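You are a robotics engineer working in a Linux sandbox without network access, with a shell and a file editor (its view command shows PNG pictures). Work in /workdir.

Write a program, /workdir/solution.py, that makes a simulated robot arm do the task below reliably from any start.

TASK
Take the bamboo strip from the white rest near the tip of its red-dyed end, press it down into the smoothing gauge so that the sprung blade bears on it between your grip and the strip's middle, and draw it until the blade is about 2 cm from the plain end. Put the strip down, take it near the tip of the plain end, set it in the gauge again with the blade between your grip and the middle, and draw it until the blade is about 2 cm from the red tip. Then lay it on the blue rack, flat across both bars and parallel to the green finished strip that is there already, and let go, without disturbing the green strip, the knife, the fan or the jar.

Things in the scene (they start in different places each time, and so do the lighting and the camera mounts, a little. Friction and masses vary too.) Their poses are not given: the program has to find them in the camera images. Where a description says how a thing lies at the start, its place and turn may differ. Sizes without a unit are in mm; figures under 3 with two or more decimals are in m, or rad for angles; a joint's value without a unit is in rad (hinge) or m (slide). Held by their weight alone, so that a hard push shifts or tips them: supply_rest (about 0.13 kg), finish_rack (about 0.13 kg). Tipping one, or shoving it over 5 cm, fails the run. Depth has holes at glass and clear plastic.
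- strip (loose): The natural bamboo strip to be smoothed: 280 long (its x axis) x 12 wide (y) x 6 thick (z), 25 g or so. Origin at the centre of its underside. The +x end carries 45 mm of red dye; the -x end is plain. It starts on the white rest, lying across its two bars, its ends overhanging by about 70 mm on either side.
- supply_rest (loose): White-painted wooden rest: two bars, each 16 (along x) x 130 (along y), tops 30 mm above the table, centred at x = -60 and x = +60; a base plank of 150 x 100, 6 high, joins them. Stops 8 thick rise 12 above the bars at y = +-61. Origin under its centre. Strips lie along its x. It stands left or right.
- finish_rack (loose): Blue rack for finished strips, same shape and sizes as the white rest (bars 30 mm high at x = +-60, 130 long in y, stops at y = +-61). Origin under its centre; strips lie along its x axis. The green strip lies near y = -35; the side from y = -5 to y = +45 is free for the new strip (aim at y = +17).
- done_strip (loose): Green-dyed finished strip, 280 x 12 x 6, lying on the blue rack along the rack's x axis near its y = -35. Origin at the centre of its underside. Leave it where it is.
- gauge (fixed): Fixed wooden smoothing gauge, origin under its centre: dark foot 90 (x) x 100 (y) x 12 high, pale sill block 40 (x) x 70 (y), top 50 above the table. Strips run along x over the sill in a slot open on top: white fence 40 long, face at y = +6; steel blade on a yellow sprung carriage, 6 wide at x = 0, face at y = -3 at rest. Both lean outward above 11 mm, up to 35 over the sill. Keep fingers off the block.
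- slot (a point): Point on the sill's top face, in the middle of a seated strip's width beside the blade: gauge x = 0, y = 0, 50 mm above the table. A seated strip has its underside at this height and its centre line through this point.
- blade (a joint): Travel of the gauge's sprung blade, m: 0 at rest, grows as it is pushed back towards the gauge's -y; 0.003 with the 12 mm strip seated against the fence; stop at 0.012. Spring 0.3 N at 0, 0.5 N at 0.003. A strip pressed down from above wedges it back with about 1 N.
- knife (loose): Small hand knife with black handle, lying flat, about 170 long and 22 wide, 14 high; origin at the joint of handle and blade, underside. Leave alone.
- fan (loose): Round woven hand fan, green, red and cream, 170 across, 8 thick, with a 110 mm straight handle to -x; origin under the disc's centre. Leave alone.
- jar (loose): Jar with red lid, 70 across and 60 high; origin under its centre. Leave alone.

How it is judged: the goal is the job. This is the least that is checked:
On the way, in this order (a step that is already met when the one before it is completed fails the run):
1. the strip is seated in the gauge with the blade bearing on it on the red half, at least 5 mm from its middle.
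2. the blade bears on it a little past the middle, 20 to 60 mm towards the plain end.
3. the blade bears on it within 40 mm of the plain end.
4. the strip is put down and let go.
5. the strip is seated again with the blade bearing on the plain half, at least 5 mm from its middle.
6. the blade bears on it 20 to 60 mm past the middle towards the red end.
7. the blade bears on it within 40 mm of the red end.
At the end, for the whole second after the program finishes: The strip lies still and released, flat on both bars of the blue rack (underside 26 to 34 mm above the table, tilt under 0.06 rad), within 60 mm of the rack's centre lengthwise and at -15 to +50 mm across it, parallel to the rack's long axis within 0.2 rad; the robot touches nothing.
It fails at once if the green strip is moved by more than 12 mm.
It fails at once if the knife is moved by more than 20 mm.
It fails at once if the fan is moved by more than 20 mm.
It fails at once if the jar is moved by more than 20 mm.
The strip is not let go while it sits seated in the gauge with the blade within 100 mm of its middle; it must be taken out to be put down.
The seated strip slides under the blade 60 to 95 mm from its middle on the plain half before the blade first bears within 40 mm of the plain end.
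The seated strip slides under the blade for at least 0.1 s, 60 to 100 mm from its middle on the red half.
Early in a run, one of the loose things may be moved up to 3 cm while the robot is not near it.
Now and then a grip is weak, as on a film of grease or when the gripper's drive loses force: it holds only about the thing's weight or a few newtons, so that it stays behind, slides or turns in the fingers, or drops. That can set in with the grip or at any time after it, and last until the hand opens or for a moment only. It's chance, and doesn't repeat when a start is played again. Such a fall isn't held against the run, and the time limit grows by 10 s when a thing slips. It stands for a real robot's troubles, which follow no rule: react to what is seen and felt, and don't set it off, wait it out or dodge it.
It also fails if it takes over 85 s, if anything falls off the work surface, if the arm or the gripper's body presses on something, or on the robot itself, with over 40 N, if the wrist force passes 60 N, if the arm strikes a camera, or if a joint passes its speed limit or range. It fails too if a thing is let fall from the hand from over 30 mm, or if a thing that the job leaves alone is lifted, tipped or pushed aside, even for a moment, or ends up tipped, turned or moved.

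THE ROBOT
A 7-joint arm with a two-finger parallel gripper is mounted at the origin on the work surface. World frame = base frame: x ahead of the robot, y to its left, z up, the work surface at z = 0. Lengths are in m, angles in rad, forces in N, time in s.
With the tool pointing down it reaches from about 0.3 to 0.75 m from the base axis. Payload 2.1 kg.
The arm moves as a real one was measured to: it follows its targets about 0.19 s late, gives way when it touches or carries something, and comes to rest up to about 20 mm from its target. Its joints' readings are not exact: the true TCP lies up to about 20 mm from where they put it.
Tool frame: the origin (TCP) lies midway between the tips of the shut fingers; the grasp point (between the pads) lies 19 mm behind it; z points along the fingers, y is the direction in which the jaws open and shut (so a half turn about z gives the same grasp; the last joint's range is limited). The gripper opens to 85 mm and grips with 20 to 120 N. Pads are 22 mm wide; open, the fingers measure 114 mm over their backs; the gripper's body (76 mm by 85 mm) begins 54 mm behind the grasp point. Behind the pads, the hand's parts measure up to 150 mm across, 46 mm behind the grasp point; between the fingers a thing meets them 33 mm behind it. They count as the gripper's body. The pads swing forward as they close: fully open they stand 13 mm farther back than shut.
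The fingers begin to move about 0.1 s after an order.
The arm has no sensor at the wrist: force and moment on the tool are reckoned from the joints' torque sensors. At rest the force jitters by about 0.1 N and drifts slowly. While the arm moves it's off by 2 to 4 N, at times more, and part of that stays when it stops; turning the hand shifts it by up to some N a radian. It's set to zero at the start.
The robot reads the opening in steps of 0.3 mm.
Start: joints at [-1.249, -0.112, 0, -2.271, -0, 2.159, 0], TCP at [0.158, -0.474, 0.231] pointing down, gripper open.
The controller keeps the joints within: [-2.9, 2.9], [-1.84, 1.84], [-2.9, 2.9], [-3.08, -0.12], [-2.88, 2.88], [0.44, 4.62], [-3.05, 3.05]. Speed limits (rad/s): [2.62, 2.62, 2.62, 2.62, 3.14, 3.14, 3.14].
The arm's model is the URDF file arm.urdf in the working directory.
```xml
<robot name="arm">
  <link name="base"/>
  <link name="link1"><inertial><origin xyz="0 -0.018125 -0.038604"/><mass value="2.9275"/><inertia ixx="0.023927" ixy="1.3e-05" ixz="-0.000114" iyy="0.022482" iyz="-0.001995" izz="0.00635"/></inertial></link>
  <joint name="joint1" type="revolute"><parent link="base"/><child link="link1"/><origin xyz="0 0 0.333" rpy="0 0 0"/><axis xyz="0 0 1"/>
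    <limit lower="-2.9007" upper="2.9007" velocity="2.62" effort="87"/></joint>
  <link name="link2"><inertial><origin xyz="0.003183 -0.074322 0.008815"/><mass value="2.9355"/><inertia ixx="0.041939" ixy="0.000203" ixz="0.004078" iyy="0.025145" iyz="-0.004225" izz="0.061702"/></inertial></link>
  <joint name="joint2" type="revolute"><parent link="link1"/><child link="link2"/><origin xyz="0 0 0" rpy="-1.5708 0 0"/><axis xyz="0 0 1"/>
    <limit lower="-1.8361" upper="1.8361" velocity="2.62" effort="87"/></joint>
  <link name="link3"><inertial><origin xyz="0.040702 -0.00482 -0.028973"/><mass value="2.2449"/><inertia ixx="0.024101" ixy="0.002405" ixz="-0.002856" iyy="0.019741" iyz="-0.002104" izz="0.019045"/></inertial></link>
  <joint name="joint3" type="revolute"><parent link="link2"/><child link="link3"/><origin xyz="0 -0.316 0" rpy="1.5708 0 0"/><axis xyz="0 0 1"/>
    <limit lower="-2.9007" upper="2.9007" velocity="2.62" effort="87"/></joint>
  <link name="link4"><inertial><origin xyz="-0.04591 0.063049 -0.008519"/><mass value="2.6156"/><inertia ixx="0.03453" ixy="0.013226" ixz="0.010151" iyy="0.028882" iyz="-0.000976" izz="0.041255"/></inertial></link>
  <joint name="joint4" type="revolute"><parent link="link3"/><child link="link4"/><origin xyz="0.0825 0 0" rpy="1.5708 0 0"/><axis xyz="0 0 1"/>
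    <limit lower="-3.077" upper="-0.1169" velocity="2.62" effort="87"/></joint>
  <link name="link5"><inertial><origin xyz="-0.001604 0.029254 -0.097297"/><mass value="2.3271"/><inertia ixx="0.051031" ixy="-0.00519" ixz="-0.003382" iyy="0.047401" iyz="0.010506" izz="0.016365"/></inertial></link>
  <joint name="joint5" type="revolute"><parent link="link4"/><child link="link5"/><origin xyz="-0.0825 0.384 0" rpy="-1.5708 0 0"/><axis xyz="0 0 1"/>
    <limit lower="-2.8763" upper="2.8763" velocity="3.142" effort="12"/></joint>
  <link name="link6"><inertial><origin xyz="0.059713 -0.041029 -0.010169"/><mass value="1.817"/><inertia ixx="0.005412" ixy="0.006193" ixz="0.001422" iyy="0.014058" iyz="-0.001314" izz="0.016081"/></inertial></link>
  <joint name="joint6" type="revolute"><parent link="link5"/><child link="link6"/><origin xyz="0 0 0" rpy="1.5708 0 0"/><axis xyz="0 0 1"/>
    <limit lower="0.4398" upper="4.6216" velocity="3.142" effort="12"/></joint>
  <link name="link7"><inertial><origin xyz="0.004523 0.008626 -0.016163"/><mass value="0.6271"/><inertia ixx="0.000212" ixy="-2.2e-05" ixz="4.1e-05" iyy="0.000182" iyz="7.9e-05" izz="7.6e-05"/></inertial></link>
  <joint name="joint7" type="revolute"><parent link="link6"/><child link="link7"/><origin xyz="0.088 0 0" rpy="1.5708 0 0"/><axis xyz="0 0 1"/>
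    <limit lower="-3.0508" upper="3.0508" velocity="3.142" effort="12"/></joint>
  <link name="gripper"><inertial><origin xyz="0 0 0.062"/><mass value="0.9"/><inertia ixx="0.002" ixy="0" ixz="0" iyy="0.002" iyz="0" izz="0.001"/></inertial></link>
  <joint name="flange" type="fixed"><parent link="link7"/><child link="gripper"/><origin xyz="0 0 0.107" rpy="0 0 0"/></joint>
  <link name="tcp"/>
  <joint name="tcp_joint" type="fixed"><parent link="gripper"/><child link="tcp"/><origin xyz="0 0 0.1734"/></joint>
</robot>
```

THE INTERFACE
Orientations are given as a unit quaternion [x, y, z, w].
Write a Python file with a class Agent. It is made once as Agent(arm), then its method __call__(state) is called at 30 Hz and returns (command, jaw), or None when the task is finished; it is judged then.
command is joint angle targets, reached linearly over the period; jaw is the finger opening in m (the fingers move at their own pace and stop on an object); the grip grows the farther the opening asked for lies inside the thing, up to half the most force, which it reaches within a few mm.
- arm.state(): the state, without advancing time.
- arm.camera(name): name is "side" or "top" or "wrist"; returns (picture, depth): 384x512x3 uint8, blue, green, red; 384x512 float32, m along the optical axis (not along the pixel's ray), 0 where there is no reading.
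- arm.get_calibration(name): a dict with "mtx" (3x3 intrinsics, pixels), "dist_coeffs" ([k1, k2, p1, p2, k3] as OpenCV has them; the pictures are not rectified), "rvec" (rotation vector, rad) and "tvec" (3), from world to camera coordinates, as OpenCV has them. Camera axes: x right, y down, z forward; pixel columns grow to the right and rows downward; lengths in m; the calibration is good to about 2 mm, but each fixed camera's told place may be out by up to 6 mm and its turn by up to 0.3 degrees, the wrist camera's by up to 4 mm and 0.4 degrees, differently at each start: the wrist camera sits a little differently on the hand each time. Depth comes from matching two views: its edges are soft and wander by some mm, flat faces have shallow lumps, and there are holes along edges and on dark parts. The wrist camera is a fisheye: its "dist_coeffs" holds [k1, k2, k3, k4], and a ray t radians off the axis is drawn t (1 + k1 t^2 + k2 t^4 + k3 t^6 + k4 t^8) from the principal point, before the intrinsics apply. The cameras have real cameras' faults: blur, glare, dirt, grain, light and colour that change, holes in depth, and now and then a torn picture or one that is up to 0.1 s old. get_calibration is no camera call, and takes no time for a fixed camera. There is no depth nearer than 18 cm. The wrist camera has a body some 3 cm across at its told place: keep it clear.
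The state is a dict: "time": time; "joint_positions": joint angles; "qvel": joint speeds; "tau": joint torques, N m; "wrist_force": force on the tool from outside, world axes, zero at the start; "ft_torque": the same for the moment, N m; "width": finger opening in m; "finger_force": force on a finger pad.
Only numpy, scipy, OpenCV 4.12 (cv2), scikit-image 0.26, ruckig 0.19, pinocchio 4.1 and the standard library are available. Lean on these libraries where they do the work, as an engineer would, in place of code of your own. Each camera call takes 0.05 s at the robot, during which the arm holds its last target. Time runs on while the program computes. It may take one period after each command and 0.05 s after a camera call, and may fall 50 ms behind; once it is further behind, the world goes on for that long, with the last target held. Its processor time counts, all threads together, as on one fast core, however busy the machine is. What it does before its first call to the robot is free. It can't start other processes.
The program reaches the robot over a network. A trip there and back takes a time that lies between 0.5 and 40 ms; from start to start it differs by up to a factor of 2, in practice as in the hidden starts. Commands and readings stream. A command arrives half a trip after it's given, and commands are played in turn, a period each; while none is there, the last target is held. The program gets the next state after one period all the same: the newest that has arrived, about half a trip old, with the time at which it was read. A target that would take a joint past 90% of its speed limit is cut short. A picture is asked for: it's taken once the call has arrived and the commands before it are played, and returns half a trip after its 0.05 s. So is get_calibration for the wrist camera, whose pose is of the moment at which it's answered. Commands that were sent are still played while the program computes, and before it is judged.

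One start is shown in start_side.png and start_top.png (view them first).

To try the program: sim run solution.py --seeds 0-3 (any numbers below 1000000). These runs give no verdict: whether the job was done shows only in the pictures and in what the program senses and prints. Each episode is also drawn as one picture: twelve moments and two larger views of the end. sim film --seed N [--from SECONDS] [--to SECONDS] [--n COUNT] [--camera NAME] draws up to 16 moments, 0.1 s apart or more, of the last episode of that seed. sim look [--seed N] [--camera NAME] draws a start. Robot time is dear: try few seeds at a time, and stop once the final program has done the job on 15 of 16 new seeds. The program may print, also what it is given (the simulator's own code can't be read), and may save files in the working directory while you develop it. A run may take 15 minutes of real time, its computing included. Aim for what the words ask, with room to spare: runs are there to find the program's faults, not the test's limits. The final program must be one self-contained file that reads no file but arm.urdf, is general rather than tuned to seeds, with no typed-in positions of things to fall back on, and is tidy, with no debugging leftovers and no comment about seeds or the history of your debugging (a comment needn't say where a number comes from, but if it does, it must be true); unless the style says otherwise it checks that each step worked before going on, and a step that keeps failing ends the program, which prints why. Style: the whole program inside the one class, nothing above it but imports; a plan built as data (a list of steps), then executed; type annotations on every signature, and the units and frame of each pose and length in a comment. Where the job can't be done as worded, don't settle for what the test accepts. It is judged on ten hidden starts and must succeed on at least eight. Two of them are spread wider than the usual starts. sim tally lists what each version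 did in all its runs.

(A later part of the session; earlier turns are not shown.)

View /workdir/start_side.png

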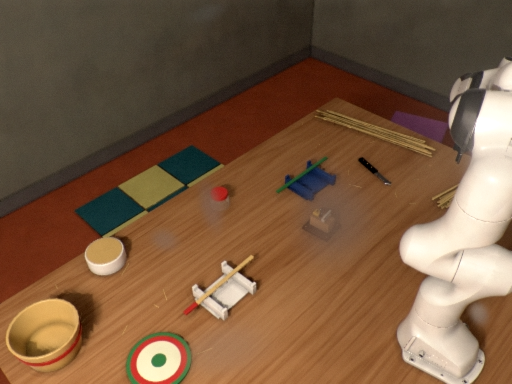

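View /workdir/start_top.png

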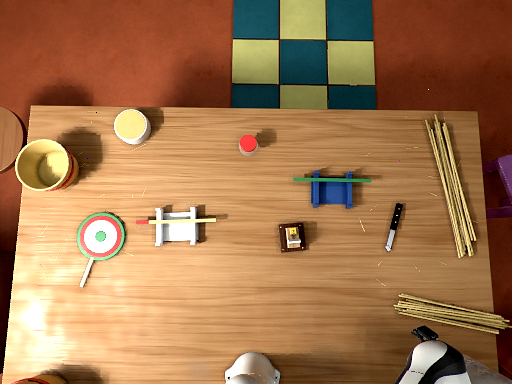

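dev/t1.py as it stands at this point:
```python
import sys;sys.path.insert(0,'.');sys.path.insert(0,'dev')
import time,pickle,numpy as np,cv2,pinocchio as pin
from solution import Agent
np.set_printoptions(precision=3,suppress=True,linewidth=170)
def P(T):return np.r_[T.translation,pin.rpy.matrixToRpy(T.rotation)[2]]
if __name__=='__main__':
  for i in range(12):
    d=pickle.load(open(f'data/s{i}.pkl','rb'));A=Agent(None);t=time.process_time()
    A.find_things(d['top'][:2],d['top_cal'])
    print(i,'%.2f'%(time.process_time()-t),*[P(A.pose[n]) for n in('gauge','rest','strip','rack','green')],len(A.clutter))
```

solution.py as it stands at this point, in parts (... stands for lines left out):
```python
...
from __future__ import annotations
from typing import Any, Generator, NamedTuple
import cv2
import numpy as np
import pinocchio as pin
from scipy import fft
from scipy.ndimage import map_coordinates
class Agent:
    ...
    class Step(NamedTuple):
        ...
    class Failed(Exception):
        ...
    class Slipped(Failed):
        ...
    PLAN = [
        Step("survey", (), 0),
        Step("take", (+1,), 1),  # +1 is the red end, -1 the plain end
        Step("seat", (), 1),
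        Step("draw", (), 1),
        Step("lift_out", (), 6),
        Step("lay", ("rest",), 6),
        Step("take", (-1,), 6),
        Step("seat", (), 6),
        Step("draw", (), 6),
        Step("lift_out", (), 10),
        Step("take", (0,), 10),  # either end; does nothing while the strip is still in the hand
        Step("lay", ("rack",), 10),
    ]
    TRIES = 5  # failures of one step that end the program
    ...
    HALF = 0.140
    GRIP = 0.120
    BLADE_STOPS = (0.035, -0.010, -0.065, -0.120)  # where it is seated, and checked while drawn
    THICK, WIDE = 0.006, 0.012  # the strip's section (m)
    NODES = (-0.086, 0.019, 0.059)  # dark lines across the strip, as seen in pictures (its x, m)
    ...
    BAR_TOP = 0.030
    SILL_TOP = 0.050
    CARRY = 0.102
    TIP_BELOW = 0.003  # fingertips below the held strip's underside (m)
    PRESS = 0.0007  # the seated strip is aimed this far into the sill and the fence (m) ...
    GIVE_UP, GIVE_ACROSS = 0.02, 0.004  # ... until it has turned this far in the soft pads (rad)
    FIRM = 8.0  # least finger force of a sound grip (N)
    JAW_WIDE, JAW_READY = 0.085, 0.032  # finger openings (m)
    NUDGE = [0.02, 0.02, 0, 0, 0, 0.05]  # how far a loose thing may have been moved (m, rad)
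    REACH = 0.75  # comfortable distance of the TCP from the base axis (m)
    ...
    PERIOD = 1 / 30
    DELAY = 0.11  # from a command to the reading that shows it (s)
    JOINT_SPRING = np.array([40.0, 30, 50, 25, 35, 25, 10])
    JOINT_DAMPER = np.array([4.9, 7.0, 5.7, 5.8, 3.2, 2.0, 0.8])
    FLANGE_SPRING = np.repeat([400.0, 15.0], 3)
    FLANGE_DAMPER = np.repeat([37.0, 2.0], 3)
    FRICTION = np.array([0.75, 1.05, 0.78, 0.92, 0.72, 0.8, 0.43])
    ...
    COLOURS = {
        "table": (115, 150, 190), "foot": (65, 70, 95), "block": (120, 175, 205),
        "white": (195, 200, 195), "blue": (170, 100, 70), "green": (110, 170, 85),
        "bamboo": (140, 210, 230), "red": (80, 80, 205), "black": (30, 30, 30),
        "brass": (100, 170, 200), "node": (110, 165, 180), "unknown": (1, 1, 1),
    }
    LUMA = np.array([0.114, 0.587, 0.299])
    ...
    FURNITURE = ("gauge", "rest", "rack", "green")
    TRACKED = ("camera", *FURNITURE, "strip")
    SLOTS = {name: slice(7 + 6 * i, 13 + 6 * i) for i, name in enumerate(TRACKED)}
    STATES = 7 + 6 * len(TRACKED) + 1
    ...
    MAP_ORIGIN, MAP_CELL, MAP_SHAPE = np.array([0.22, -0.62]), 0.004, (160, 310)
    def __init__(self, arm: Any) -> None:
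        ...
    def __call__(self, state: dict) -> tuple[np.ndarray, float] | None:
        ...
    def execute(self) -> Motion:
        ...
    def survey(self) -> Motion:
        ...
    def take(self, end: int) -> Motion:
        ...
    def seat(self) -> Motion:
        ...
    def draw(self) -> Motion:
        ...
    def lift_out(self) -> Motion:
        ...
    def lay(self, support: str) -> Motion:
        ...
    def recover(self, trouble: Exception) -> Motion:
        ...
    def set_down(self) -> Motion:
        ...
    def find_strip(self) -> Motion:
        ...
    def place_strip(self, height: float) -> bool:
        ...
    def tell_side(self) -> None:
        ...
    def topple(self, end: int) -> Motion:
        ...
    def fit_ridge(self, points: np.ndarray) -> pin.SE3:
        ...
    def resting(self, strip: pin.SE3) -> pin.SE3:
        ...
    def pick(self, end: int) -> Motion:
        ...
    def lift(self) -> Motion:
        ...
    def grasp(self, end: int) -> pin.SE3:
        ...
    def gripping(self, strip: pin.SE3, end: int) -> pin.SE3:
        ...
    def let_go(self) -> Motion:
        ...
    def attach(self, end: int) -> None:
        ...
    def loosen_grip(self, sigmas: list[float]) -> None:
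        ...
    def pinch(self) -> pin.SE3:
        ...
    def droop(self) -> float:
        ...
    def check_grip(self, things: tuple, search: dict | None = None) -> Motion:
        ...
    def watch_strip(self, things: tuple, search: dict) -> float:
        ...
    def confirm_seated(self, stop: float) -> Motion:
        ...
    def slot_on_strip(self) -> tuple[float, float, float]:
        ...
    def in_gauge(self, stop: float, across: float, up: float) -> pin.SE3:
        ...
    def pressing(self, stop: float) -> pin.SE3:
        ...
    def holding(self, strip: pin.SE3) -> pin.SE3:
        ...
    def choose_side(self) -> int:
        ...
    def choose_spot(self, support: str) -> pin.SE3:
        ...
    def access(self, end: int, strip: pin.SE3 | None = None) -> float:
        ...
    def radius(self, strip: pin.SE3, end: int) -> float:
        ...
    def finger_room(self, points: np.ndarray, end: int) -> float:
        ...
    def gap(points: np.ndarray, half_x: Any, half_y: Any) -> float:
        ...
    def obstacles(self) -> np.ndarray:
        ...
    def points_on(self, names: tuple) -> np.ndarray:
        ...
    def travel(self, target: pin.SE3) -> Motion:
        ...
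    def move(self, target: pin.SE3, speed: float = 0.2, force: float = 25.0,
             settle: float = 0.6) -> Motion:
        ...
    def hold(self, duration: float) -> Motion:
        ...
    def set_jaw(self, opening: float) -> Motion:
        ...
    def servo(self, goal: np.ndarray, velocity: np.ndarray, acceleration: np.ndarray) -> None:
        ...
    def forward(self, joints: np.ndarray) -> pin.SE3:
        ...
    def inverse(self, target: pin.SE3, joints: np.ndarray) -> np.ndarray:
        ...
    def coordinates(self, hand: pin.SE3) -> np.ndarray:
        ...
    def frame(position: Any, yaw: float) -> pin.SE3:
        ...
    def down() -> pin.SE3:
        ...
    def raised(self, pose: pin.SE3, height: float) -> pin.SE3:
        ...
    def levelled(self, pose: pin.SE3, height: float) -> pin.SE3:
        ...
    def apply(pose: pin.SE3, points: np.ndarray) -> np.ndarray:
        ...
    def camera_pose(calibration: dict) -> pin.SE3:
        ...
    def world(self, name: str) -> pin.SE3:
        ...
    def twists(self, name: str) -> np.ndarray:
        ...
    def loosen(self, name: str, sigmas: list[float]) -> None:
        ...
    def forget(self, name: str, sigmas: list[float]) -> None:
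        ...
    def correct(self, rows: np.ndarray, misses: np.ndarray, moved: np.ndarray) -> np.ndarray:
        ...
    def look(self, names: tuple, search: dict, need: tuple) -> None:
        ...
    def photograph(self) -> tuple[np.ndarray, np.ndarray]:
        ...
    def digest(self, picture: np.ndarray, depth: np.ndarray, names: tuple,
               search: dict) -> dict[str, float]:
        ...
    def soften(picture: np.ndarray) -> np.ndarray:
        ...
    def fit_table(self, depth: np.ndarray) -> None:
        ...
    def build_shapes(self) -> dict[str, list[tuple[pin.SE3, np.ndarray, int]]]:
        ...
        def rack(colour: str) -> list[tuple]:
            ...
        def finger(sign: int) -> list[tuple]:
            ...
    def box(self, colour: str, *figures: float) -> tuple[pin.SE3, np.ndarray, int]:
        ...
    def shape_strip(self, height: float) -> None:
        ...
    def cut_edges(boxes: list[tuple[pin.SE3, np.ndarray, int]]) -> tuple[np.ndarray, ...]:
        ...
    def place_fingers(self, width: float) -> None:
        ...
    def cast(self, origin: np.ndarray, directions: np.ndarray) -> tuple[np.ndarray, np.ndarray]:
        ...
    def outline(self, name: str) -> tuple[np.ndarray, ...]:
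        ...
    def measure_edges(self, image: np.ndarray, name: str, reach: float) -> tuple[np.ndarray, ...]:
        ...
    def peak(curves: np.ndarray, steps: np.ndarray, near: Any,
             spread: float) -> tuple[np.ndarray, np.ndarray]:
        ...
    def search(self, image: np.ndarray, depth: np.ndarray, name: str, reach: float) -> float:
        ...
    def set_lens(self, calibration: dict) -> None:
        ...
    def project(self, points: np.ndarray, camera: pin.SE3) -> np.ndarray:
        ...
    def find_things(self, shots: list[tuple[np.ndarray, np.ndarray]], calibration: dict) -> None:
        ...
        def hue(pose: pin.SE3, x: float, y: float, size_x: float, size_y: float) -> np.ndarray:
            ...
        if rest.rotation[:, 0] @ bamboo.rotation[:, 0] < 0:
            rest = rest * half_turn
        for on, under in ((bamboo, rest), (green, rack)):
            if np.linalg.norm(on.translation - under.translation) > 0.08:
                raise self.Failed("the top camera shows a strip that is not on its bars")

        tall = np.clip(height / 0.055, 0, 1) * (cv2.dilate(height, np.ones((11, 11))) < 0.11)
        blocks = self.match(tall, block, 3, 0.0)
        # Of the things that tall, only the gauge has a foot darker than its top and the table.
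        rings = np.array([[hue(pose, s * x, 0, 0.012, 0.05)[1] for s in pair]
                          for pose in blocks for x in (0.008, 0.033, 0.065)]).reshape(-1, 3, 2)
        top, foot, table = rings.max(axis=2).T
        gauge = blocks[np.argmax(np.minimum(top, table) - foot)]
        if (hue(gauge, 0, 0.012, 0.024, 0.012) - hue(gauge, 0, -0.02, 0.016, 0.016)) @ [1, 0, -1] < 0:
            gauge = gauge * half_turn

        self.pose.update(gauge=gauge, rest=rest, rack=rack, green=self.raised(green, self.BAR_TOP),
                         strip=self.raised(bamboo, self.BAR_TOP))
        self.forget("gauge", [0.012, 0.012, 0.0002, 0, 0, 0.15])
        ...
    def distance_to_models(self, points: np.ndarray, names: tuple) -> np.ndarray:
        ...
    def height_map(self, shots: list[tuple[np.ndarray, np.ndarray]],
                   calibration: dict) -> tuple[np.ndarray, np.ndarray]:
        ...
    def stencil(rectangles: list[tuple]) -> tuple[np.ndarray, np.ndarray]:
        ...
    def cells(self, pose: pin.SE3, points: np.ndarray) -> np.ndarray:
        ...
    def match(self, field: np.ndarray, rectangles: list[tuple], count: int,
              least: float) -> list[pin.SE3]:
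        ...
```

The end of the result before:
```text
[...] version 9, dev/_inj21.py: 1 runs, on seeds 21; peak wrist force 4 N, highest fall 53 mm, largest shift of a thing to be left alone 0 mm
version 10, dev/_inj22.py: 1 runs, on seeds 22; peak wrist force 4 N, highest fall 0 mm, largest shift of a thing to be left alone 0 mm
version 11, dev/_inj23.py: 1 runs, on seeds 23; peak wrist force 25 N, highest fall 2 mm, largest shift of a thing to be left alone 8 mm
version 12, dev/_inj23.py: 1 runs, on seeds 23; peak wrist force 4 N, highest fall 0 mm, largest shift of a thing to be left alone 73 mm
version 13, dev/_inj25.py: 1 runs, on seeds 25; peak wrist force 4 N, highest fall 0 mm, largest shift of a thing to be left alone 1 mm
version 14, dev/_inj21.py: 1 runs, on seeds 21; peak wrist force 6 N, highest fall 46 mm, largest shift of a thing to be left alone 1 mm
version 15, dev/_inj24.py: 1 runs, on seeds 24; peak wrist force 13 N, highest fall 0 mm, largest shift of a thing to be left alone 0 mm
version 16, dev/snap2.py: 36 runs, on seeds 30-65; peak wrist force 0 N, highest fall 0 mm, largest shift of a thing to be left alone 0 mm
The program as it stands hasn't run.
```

```bash
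cd /workdir && sed -n 1018,1046p solution.py; sed -n 1248,1270p solution.py; cat dev/viz.py dev/rep.py dev/wrap.py dev/inj.tpl
cat > dev/t6.py <<'E'
from viz import *
import sys
src=open('solution.py').read()
src=src.replace("        gauge = blocks[np.argmax(","        self.dbg=(blocks,top,foot,table,tall,block,height)\n        gauge = blocks[np.argmax(").replace("self.match(tall, block, 3","self.match(tall, block, 4")
ns={};exec(src,ns)
for i in list(range(12))+list(range(30,66)):
    d=pickle.load(open(f'data/s{i}.pkl','rb'));A=ns['Agent'](None);A.find_things(d['top'][:2],d['top_cal'])
    b,top,foot,table,tall,block,h=A.dbg
    pts,w=A.stencil(block)
    from scipy.ndimage import map_coordinates as mc
    print(i,' | '.join('(%.2f %.2f) m%.2f d%.2f h%.0f'%(*p.translation[:2],mc(tall,A.cells(p,pts),order=1)@w,min(t,tb)-f,1e3*np.median(mc(h,A.cells(p,pts[w>0]),order=1))) for p,t,f,tb in zip(b,top,foot,table)))
E
python3 dev/t6.py
```

```text
        dips = np.minimum(bright[:, :-6], bright[:, 6:]) - bright[:, 3:-3]
        place, dip = self.peak(np.where(dips > 0, bright[:, :-6] + bright[:, 6:]
                                        - 2 * bright[:, 3:-3], 0), steps, 0.0, 0.7 * reach)
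        misses[lines], proper[lines] = place[lines], dip[lines] > 0.04
        sigmas[lines] = np.where(proper[lines], 0.3, np.inf)

        nudged = self.project(middles[:, None] + 1e-4 * np.eye(3), camera) - along[:, 2:3]
        pull = (nudged * normals[:, None]).sum(axis=2) / 1e-4  # pixels per m of world shift
        rows = np.c_[pull, np.cross(middles, pull)] @ (self.twists(name) - self.twists("camera"))
        nearest = np.abs(steps - misses[:, None]).argmin(axis=1)
        rows[:, -1] = -np.sign(rises[np.arange(len(rises)), nearest]) * (sharp | washed) * ~lines
        shown = proper | washed | (level.min(axis=(1, 2)) < 245)
        return rows[shown], misses[shown], sigmas[shown], proper[shown]

    @staticmethod
    def peak(curves: np.ndarray, steps: np.ndarray, near: Any,
             spread: float) -> tuple[np.ndarray, np.ndarray]:
        """Place (pixels) and height of each curve's best peak, favouring those close to `near`."""
        inner = curves[:, 1:-1]
        peaks = np.where((inner >= curves[:, :-2]) & (inner > curves[:, 2:]), inner, 0)
        best = (peaks * np.exp(-0.5 * ((steps[1:-1] - near) / spread) ** 2)).argmax(axis=1)
        each = np.arange(len(best))
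        low, top, high = (curves[each, best + k] for k in range(3))
        between = np.clip(0.5 * (high - low) / (2 * top - low - high + 1e-9), -0.5, 0.5)
        return steps[best + 1] + between * (steps[1] - steps[0]), peaks[each, best]

    def search(self, image: np.ndarray, depth: np.ndarray, name: str, reach: float) -> float:
        """Move a thing to the pose nearby at which its outline best fits the picture: shifted by
        up to `reach` (m) and turned on its support or, in the hand, slid and pivoted. Returns the
        poses = []
        for _ in range(count):
            k = best.argmax()
            if best.flat[k] < least:
                raise self.Failed("the top camera does not show all the things")
            poses.append(self.frame(centres[k], turn.flat[k]))
            best.flat[(np.abs(self.apply(poses[-1].inverse(), centres)) < extent).all(axis=1)] = -1
        return poses
from t1 import *
def overlay(A,pic,names,box=None,z=6,wire=False):
    image=cv2.GaussianBlur(pic.astype(np.float32),(0,0),.6);cam=A.world('camera')
    big=cv2.resize(pic,None,fx=z,fy=z,interpolation=cv2.INTER_CUBIC);f=lambda p:tuple(np.rint(((p+.5)*z-.5)*8).astype(int))
    for n in names:
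        if wire:
            m,h=A.edges[n][:2];T=A.world(n)
            for a,b in zip(A.project(A.apply(T,m-h),cam),A.project(A.apply(T,m+h),cam)):cv2.line(big,f(a),f(b),(255,0,255),1,cv2.LINE_AA,3)
            continue
        m,h,nr,ch,_=A.outline(n)
        if not len(m):continue
        mi,sg=full(A,image,n)
        for a,b,c,k,e,s in zip(A.project(m-.6*h,cam),A.project(m+.6*h,cam),A.project(m,cam),nr,mi,sg):
            cv2.line(big,f(a),f(b),(0,255,0) if np.isfinite(s) and abs(e)<1 else (0,0,255),1,cv2.LINE_AA,3)
            if np.isfinite(s):cv2.circle(big,f(c+k*e),12,(255,0,0),-1,cv2.LINE_AA,3)
    if box is not None: big=big[box[1]*z:box[3]*z,box[0]*z:box[2]*z]
    return big
def tile(ims,n,fn='m.png'):
    ims=list(ims)
    while len(ims)%n:ims.append(0*ims[0])
    cv2.imwrite(fn,np.vstack([np.hstack(ims[k:k+n]) for k in range(0,len(ims),n)]))
def full(A,image,n):
    r=A.measure_edges(np.minimum(image,234),n,2.);return r[1],np.where(r[3],r[2],np.inf)
from viz import *
D0=pickle.load(open('data/s0.pkl','rb'))
def load(seed):
    R=pickle.load(open(f'data/run{seed}.pkl','rb'));A=Agent(None);A.set_lens(D0['wrist_cal']);A.clutter=R['clutter'];return R,A
def put(A,st):
    A.pose,A.parent,A.offset,A.cov,A.end,A.seen=dict(st[0]),dict(st[1]),st[2].copy(),st[3].copy(),st[4],st[5]
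if __name__=='__main__':
    R,A=load(sys.argv[1]);ims=[];sel=[int(a) for a in sys.argv[2:]]
    C0=(A.forward(D0['state']['joint_positions']).inverse()*A.camera_pose(D0['wrist_cal'])).translation
    for i,L in enumerate(R['looks']):
        put(A,L['post']);o='%2d %5.1f %-8s cpu%.2f '%(i,L['t'],L['tag'],L['cpu'])+' '.join('%s%.2f'%(k[:2],v) for k,v in L['shares'].items())
        e=pin.log6(A.forward(L['goal']).actInv(A.forward(A.seen))).vector*1e3;o+=' | err %.1f %.1f'%(np.linalg.norm(e[:3]),np.linalg.norm(e[3:]))
        if A.end:
            h=A.pose['strip'];p=h.act(np.array([A.end*.14,0,0]));g=h.act(np.array([A.end*.12,0,0]));o+=' | tip %.1f y %.1f z %.1f droop %.3f yaw %.3f'%(p[0]*1e3,g[1]*1e3,g[2]*1e3,-A.end*h.rotation[2,0],A.end*h.rotation[1,0])
            if 'gauge' in L['names']:o+=' | slot %s'%(np.array(A.slot_on_strip())*1e3).round(1)
        else:o+=' | cam %s strip %s'%(((A.pose['camera'].translation-C0)*1e3).round(1),(P(A.world('strip'))*1e3).round(1))
        print(o)
        if i in sel:
            im=overlay(A,L['pic'],L['names'],(195,10,305,260),z=4);cv2.putText(im,str(i),(5,30),0,1,(255,255,255),2);ims.append(im)
    print([(round(t,1),n) for t,n,a in R['ev']])
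    if ims:tile(ims,min(len(ims),4))


import pickle as _pk, time as _tm, traceback as _tb
_Base = Agent
class Agent(_Base):
    def __init__(s, arm):
        super().__init__(arm); s.LOG=[]; s.LOOKS=[]; s.EV=[]; s.tag=''; s.c0=None; s.TOP=None
    def execute(s):
        for n in ('take','seat','draw','lift_out','find_strip','set_down','lay','recover'):
            if hasattr(s,n): setattr(s,n,s._wrap(n,getattr(s,n)))
        yield from super().execute()
        yield from s.extra()
    def extra(s):
        return
        yield
    def _wrap(s,n,f):
        def g(*a):
            s.tag=n; s.EV.append((s.state['time'],n,())); yield from f(*a)
        return g
    def photograph(s):
        r=super().photograph()
        if s.tag=='find_strip': s.EV.append((s.state['time'],'FIND',(r,(dict(s.pose),dict(s.parent),s.offset.copy(),s.cov.copy(),s.end,s.seen.copy())))); s.tag='take'
        return r
    def find_things(s,shots,cal):
        s.TOP=(shots,cal); super().find_things(shots,cal)
    def digest(s,picture,depth,names,search):
        pre=(dict(s.pose),dict(s.parent),s.offset.copy(),s.cov.copy(),s.end,s.seen.copy())
        t=_tm.process_time(); r=super().digest(picture,depth,names,search)
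        s.LOOKS.append(dict(t=s.state['time'],tag=s.tag,pic=picture,depth=depth.astype(np.float16),names=names,search=search,pre=pre,post=(dict(s.pose),dict(s.parent),s.offset.copy(),s.cov.copy(),s.end,s.seen.copy()),shares=r,cpu=_tm.process_time()-t,goal=s.goal.copy()))
        return r
    def __call__(s,st):
        try: r=super().__call__(st)
        except Exception: print(_tb.format_exc()); r=None
        s.LOG.append(dict(st,goal=s.goal.copy(),cmd=s.command.copy(),load=s.load.copy(),tag=s.tag,jaw=s.jaw))
        if r is None or (st["time"]>84.5 and not hasattr(s,"dumped")):
            s.dumped=1
            fn='data/r%d.pkl'%(_tm.time()*1000%1e8); _pk.dump(dict(log=s.LOG,looks=s.LOOKS,ev=s.EV,top=s.TOP,clutter=s.clutter),open(fn,'wb')); print('LOG',fn)
        return r
_B2=Agent
class Agent(_B2):
    KIND,TAG,NTH,AFTER=CONFIG
    on=None;done=False
    def __call__(s,st):
        ev=[t for t,n,a in s.EV if n==s.TAG]
        if not s.done and s.on is None and len(ev)>=s.NTH and st['time']>ev[s.NTH-1]+s.AFTER and s.end:
            s.on=st['time'];print('INJECT',s.KIND,'%.1f'%s.on)
        act=s.on is not None and not s.done
        if act and (s.jaw>0 or (s.KIND=='drop' and st['time']>s.on+.4) or (s.KIND=='blip' and st['time']>s.on+.2)):s.done=True;act=False
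        if act and s.KIND=='grease' and st['time']>s.on+.3:
            s.zero=getattr(s,'zero',0)+1 if st['finger_force']<.01 else 0
            if s.zero>5:s.done=True;act=False;print('gone')
        if act and s.KIND in('grease','blip') and st['width']>.008:st=dict(st,finger_force=60.)
        r=super().__call__(st)
        if r is None or not act:return r
        return r[0],(.02 if s.KIND=='drop' else .01195)
0 (0.77 0.04) m0.84 d-0.44 h58 | (0.46 0.08) m0.72 d0.89 h51 | (0.84 0.45) m0.69 d0.02 h49 | (0.64 0.27) m0.27 d-0.08 h24
1 (0.79 0.03) m0.85 d-0.35 h58 | (0.55 0.07) m0.76 d0.74 h54 | (0.84 0.48) m0.60 d-0.35 h52 | (0.84 0.42) m0.45 d0.13 h48
2 (0.80 -0.01) m0.85 d-1.09 h59 | (0.46 0.02) m0.74 d1.03 h51 | (0.84 0.46) m0.62 d0.06 h51 | (0.54 0.29) m0.27 d-0.13 h24
3 (0.74 0.01) m0.83 d-0.66 h57 | (0.49 0.01) m0.71 d0.69 h51 | (0.83 0.44) m0.72 d0.26 h51 | (0.65 -0.20) m0.27 d0.18 h23
4 (0.79 0.04) m0.87 d-0.91 h59 | (0.45 -0.08) m0.71 d0.98 h53 | (0.83 0.47) m0.59 d-0.12 h49 | (0.84 0.41) m0.52 d0.79 h49
5 (0.78 0.03) m0.85 d-0.55 h59 | (0.42 0.13) m0.77 d1.03 h55 | (0.83 0.43) m0.67 d0.13 h50 | (0.84 0.50) m0.31 d-0.00 h38
6 (0.77 0.04) m0.83 d-0.63 h58 | (0.58 -0.10) m0.75 d0.85 h54 | (0.82 0.43) m0.62 d-0.42 h49 | (0.84 0.48) m0.43 d-0.45 h49
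7 (0.78 0.01) m0.84 d-0.73 h59 | (0.44 -0.04) m0.76 d1.05 h54 | (0.83 0.43) m0.63 d0.02 h51 | (0.84 0.50) m0.30 d-0.09 h39
8 (0.84 0.08) m0.73 d-0.62 h56 | (0.42 -0.02) m0.75 d1.53 h53 | (0.83 0.44) m0.67 d-0.07 h50 | (0.84 0.50) m0.24 d0.03 h19
9 (0.74 0.01) m0.86 d-0.64 h60 | (0.56 -0.07) m0.77 d0.94 h53 | (0.84 0.46) m0.62 d0.25 h51 | (0.52 0.21) m0.25 d0.08 h23
10 (0.80 -0.01) m0.84 d-0.66 h59 | (0.52 0.05) m0.74 d0.71 h53 | (0.83 0.46) m0.68 d-0.01 h50 | (0.84 0.40) m0.26 d0.52 h28
11 (0.72 -0.04) m0.84 d-0.25 h59 | (0.44 0.10) m0.72 d0.41 h53 | (0.83 0.47) m0.65 d0.00 h53 | (0.84 0.40) m0.35 d0.14 h45
30 (0.84 0.08) m0.84 d-0.40 h55 | (0.49 0.04) m0.76 d0.83 h53 | (0.83 0.47) m0.60 d-0.30 h49 | (0.84 0.42) m0.45 d-0.80 h46
31 (0.79 0.01) m0.86 d-0.75 h56 | (0.48 -0.16) m0.72 d0.99 h51 | (0.84 0.44) m0.60 d0.31 h48 | (0.70 -0.19) m0.27 d0.15 h24
32 (0.79 0.02) m0.86 d-0.71 h57 | (0.48 -0.04) m0.72 d0.81 h51 | (0.83 0.48) m0.66 d0.04 h49 | (0.84 0.41) m0.27 d0.46 h32
33 (0.77 0.07) m0.88 d-1.03 h58 | (0.52 0.07) m0.75 d1.11 h53 | (0.83 0.46) m0.67 d-0.06 h49 | (0.67 0.15) m0.28 d-0.14 h24
34 (0.72 0.04) m0.84 d-0.69 h58 | (0.47 0.15) m0.76 d0.80 h55 | (0.83 0.43) m0.62 d-0.43 h49 | (0.84 0.50) m0.29 d-0.09 h37
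35 (0.72 0.01) m0.87 d-0.83 h59 | (0.43 -0.12) m0.79 d0.85 h56 | (0.83 0.44) m0.65 d0.52 h50 | (0.69 -0.27) m0.28 d0.11 h26
36 (0.75 -0.01) m0.87 d-0.62 h57 | (0.56 -0.01) m0.75 d0.83 h53 | (0.83 0.43) m0.67 d0.42 h50 | (0.84 0.50) m0.27 d0.02 h28
37 (0.80 0.01) m0.85 d-0.52 h58 | (0.57 -0.00) m0.78 d0.74 h55 | (0.83 0.44) m0.69 d-0.09 h51 | (0.84 0.51) m0.22 d0.14 h12
38 (0.74 0.06) m0.83 d-0.89 h55 | (0.44 -0.03) m0.73 d0.87 h53 | (0.83 0.46) m0.68 d0.27 h51 | (0.66 0.21) m0.28 d-0.04 h23
39 (0.79 0.04) m0.85 d-0.52 h58 | (0.43 0.04) m0.72 d0.84 h51 | (0.83 0.43) m0.65 d0.17 h50 | (0.84 0.50) m0.32 d-0.00 h38
40 (0.72 -0.05) m0.87 d-0.32 h60 | (0.44 -0.03) m0.71 d0.74 h51 | (0.82 0.47) m0.60 d-0.33 h50 | (0.84 0.42) m0.46 d-0.45 h49
41 (0.72 0.06) m0.88 d-0.52 h57 | (0.43 0.01) m0.72 d0.60 h52 | (0.83 0.48) m0.64 d-0.06 h50 | (0.84 0.41) m0.38 d0.50 h45
42 (0.77 0.01) m0.87 d-0.95 h56 | (0.47 0.07) m0.76 d0.91 h54 | (0.83 0.44) m0.67 d0.56 h50 | (0.61 -0.30) m0.26 d-0.03 h24
43 (0.73 -0.04) m0.83 d-0.59 h58 | (0.46 -0.15) m0.77 d0.92 h57 | (0.84 0.47) m0.63 d-0.16 h51 | (0.84 0.40) m0.37 d0.94 h43
44 (0.80 -0.03) m0.85 d-0.89 h58 | (0.47 0.02) m0.77 d1.02 h53 | (0.84 0.47) m0.63 d-0.00 h49 | (0.84 0.40) m0.38 d0.67 h42
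45 (0.76 0.03) m0.84 d-0.59 h57 | (0.44 -0.02) m0.73 d0.66 h51 | (0.84 0.44) m0.68 d-0.32 h51 | (0.58 0.05) m0.26 d0.01 h23
46 (0.78 0.01) m0.84 d-0.98 h58 | (0.43 -0.13) m0.75 d1.20 h53 | (0.83 0.46) m0.65 d0.20 h48 | (0.57 -0.18) m0.29 d0.45 h24
47 (0.81 -0.02) m0.85 d-1.00 h58 | (0.48 0.00) m0.74 d0.84 h53 | (0.83 0.46) m0.70 d0.03 h50 | (0.70 0.17) m0.26 d-0.04 h21
48 (0.78 0.09) m0.84 d-0.64 h58 | (0.43 -0.10) m0.73 d0.92 h52 | (0.84 0.46) m0.61 d-0.17 h50 | (0.84 0.39) m0.28 d0.39 h29
49 (0.80 -0.08) m0.87 d-1.01 h59 | (0.48 -0.05) m0.73 d2.02 h52 | (0.84 0.46) m0.67 d0.23 h51 | (0.84 0.39) m0.24 d1.07 h22
50 (0.76 0.04) m0.86 d-1.36 h57 | (0.58 -0.00) m0.76 d1.47 h53 | (0.82 0.42) m0.59 d-0.42 h49 | (0.84 0.47) m0.45 d-0.30 h48
51 (0.79 0.04) m0.86 d-0.94 h59 | (0.56 -0.12) m0.75 d1.29 h54 | (0.83 0.46) m0.65 d-0.14 h48 | (0.74 -0.14) m0.26 d-0.21 h23
52 (0.76 0.04) m0.81 d-0.66 h57 | (0.45 0.04) m0.75 d1.09 h51 | (0.84 0.46) m0.67 d-0.30 h52 | (0.84 0.40) m0.33 d0.42 h43
53 (0.45 0.01) m0.77 d0.83 h54 | (0.83 0.46) m0.64 d0.01 h51 | (0.84 0.40) m0.37 d0.93 h43 | (0.62 0.17) m0.26 d-0.16 h23
54 (0.74 -0.09) m0.86 d-0.39 h59 | (0.42 0.06) m0.74 d0.83 h52 | (0.83 0.46) m0.70 d0.03 h51 | (0.84 0.40) m0.24 d0.18 h26
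55 (0.80 -0.01) m0.86 d-1.02 h58 | (0.47 0.01) m0.72 d0.70 h52 | (0.82 0.47) m0.61 d-0.22 h49 | (0.84 0.42) m0.50 d-0.64 h50
56 (0.80 0.04) m0.83 d-0.56 h57 | (0.47 -0.02) m0.74 d0.70 h51 | (0.84 0.46) m0.60 d0.07 h50 | (0.68 0.10) m0.27 d-0.17 h24
57 (0.77 -0.03) m0.85 d-0.77 h58 | (0.52 -0.08) m0.76 d0.73 h56 | (0.84 0.47) m0.72 d0.18 h52 | (0.84 0.40) m0.31 d0.87 h34
58 (0.81 -0.02) m0.86 d-0.57 h60 | (0.54 -0.02) m0.76 d0.90 h54 | (0.84 0.46) m0.65 d0.25 h49 | (0.84 0.40) m0.29 d0.13 h30
59 (0.76 0.00) m0.85 d-0.77 h59 | (0.42 0.11) m0.77 d0.76 h54 | (0.83 0.46) m0.67 d0.08 h49 | (0.84 0.39) m0.24 d0.56 h24
60 (0.81 -0.05) m0.87 d-0.89 h57 | (0.43 0.02) m0.74 d1.18 h54 | (0.83 0.44) m0.66 d0.39 h48 | (0.60 0.32) m0.28 d-0.17 h23
61 (0.74 0.01) m0.87 d-0.83 h60 | (0.42 0.14) m0.78 d0.79 h55 | (0.83 0.46) m0.66 d-0.04 h49 | (0.64 0.15) m0.26 d-0.19 h25
62 (0.77 0.01) m0.85 d-0.79 h59 | (0.44 0.10) m0.76 d0.95 h55 | (0.82 0.43) m0.62 d-0.42 h50 | (0.84 0.48) m0.40 d-0.43 h48
63 (0.78 0.06) m0.85 d-0.71 h58 | (0.45 0.06) m0.74 d0.65 h54 | (0.82 0.46) m0.65 d-0.38 h52 | (0.84 0.41) m0.44 d-0.41 h49
64 (0.74 0.03) m0.84 d-0.55 h58 | (0.47 0.10) m0.75 d0.75 h52 | (0.84 0.46) m0.60 d0.19 h49 | (0.60 -0.24) m0.27 d-0.05 h23
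65 (0.84 -0.02) m0.86 d-1.12 h58 | (0.47 -0.12) m0.75 d0.90 h54 | (0.83 0.46) m0.71 d-0.25 h51 | (0.72 -0.20) m0.25 d0.01 h23
```

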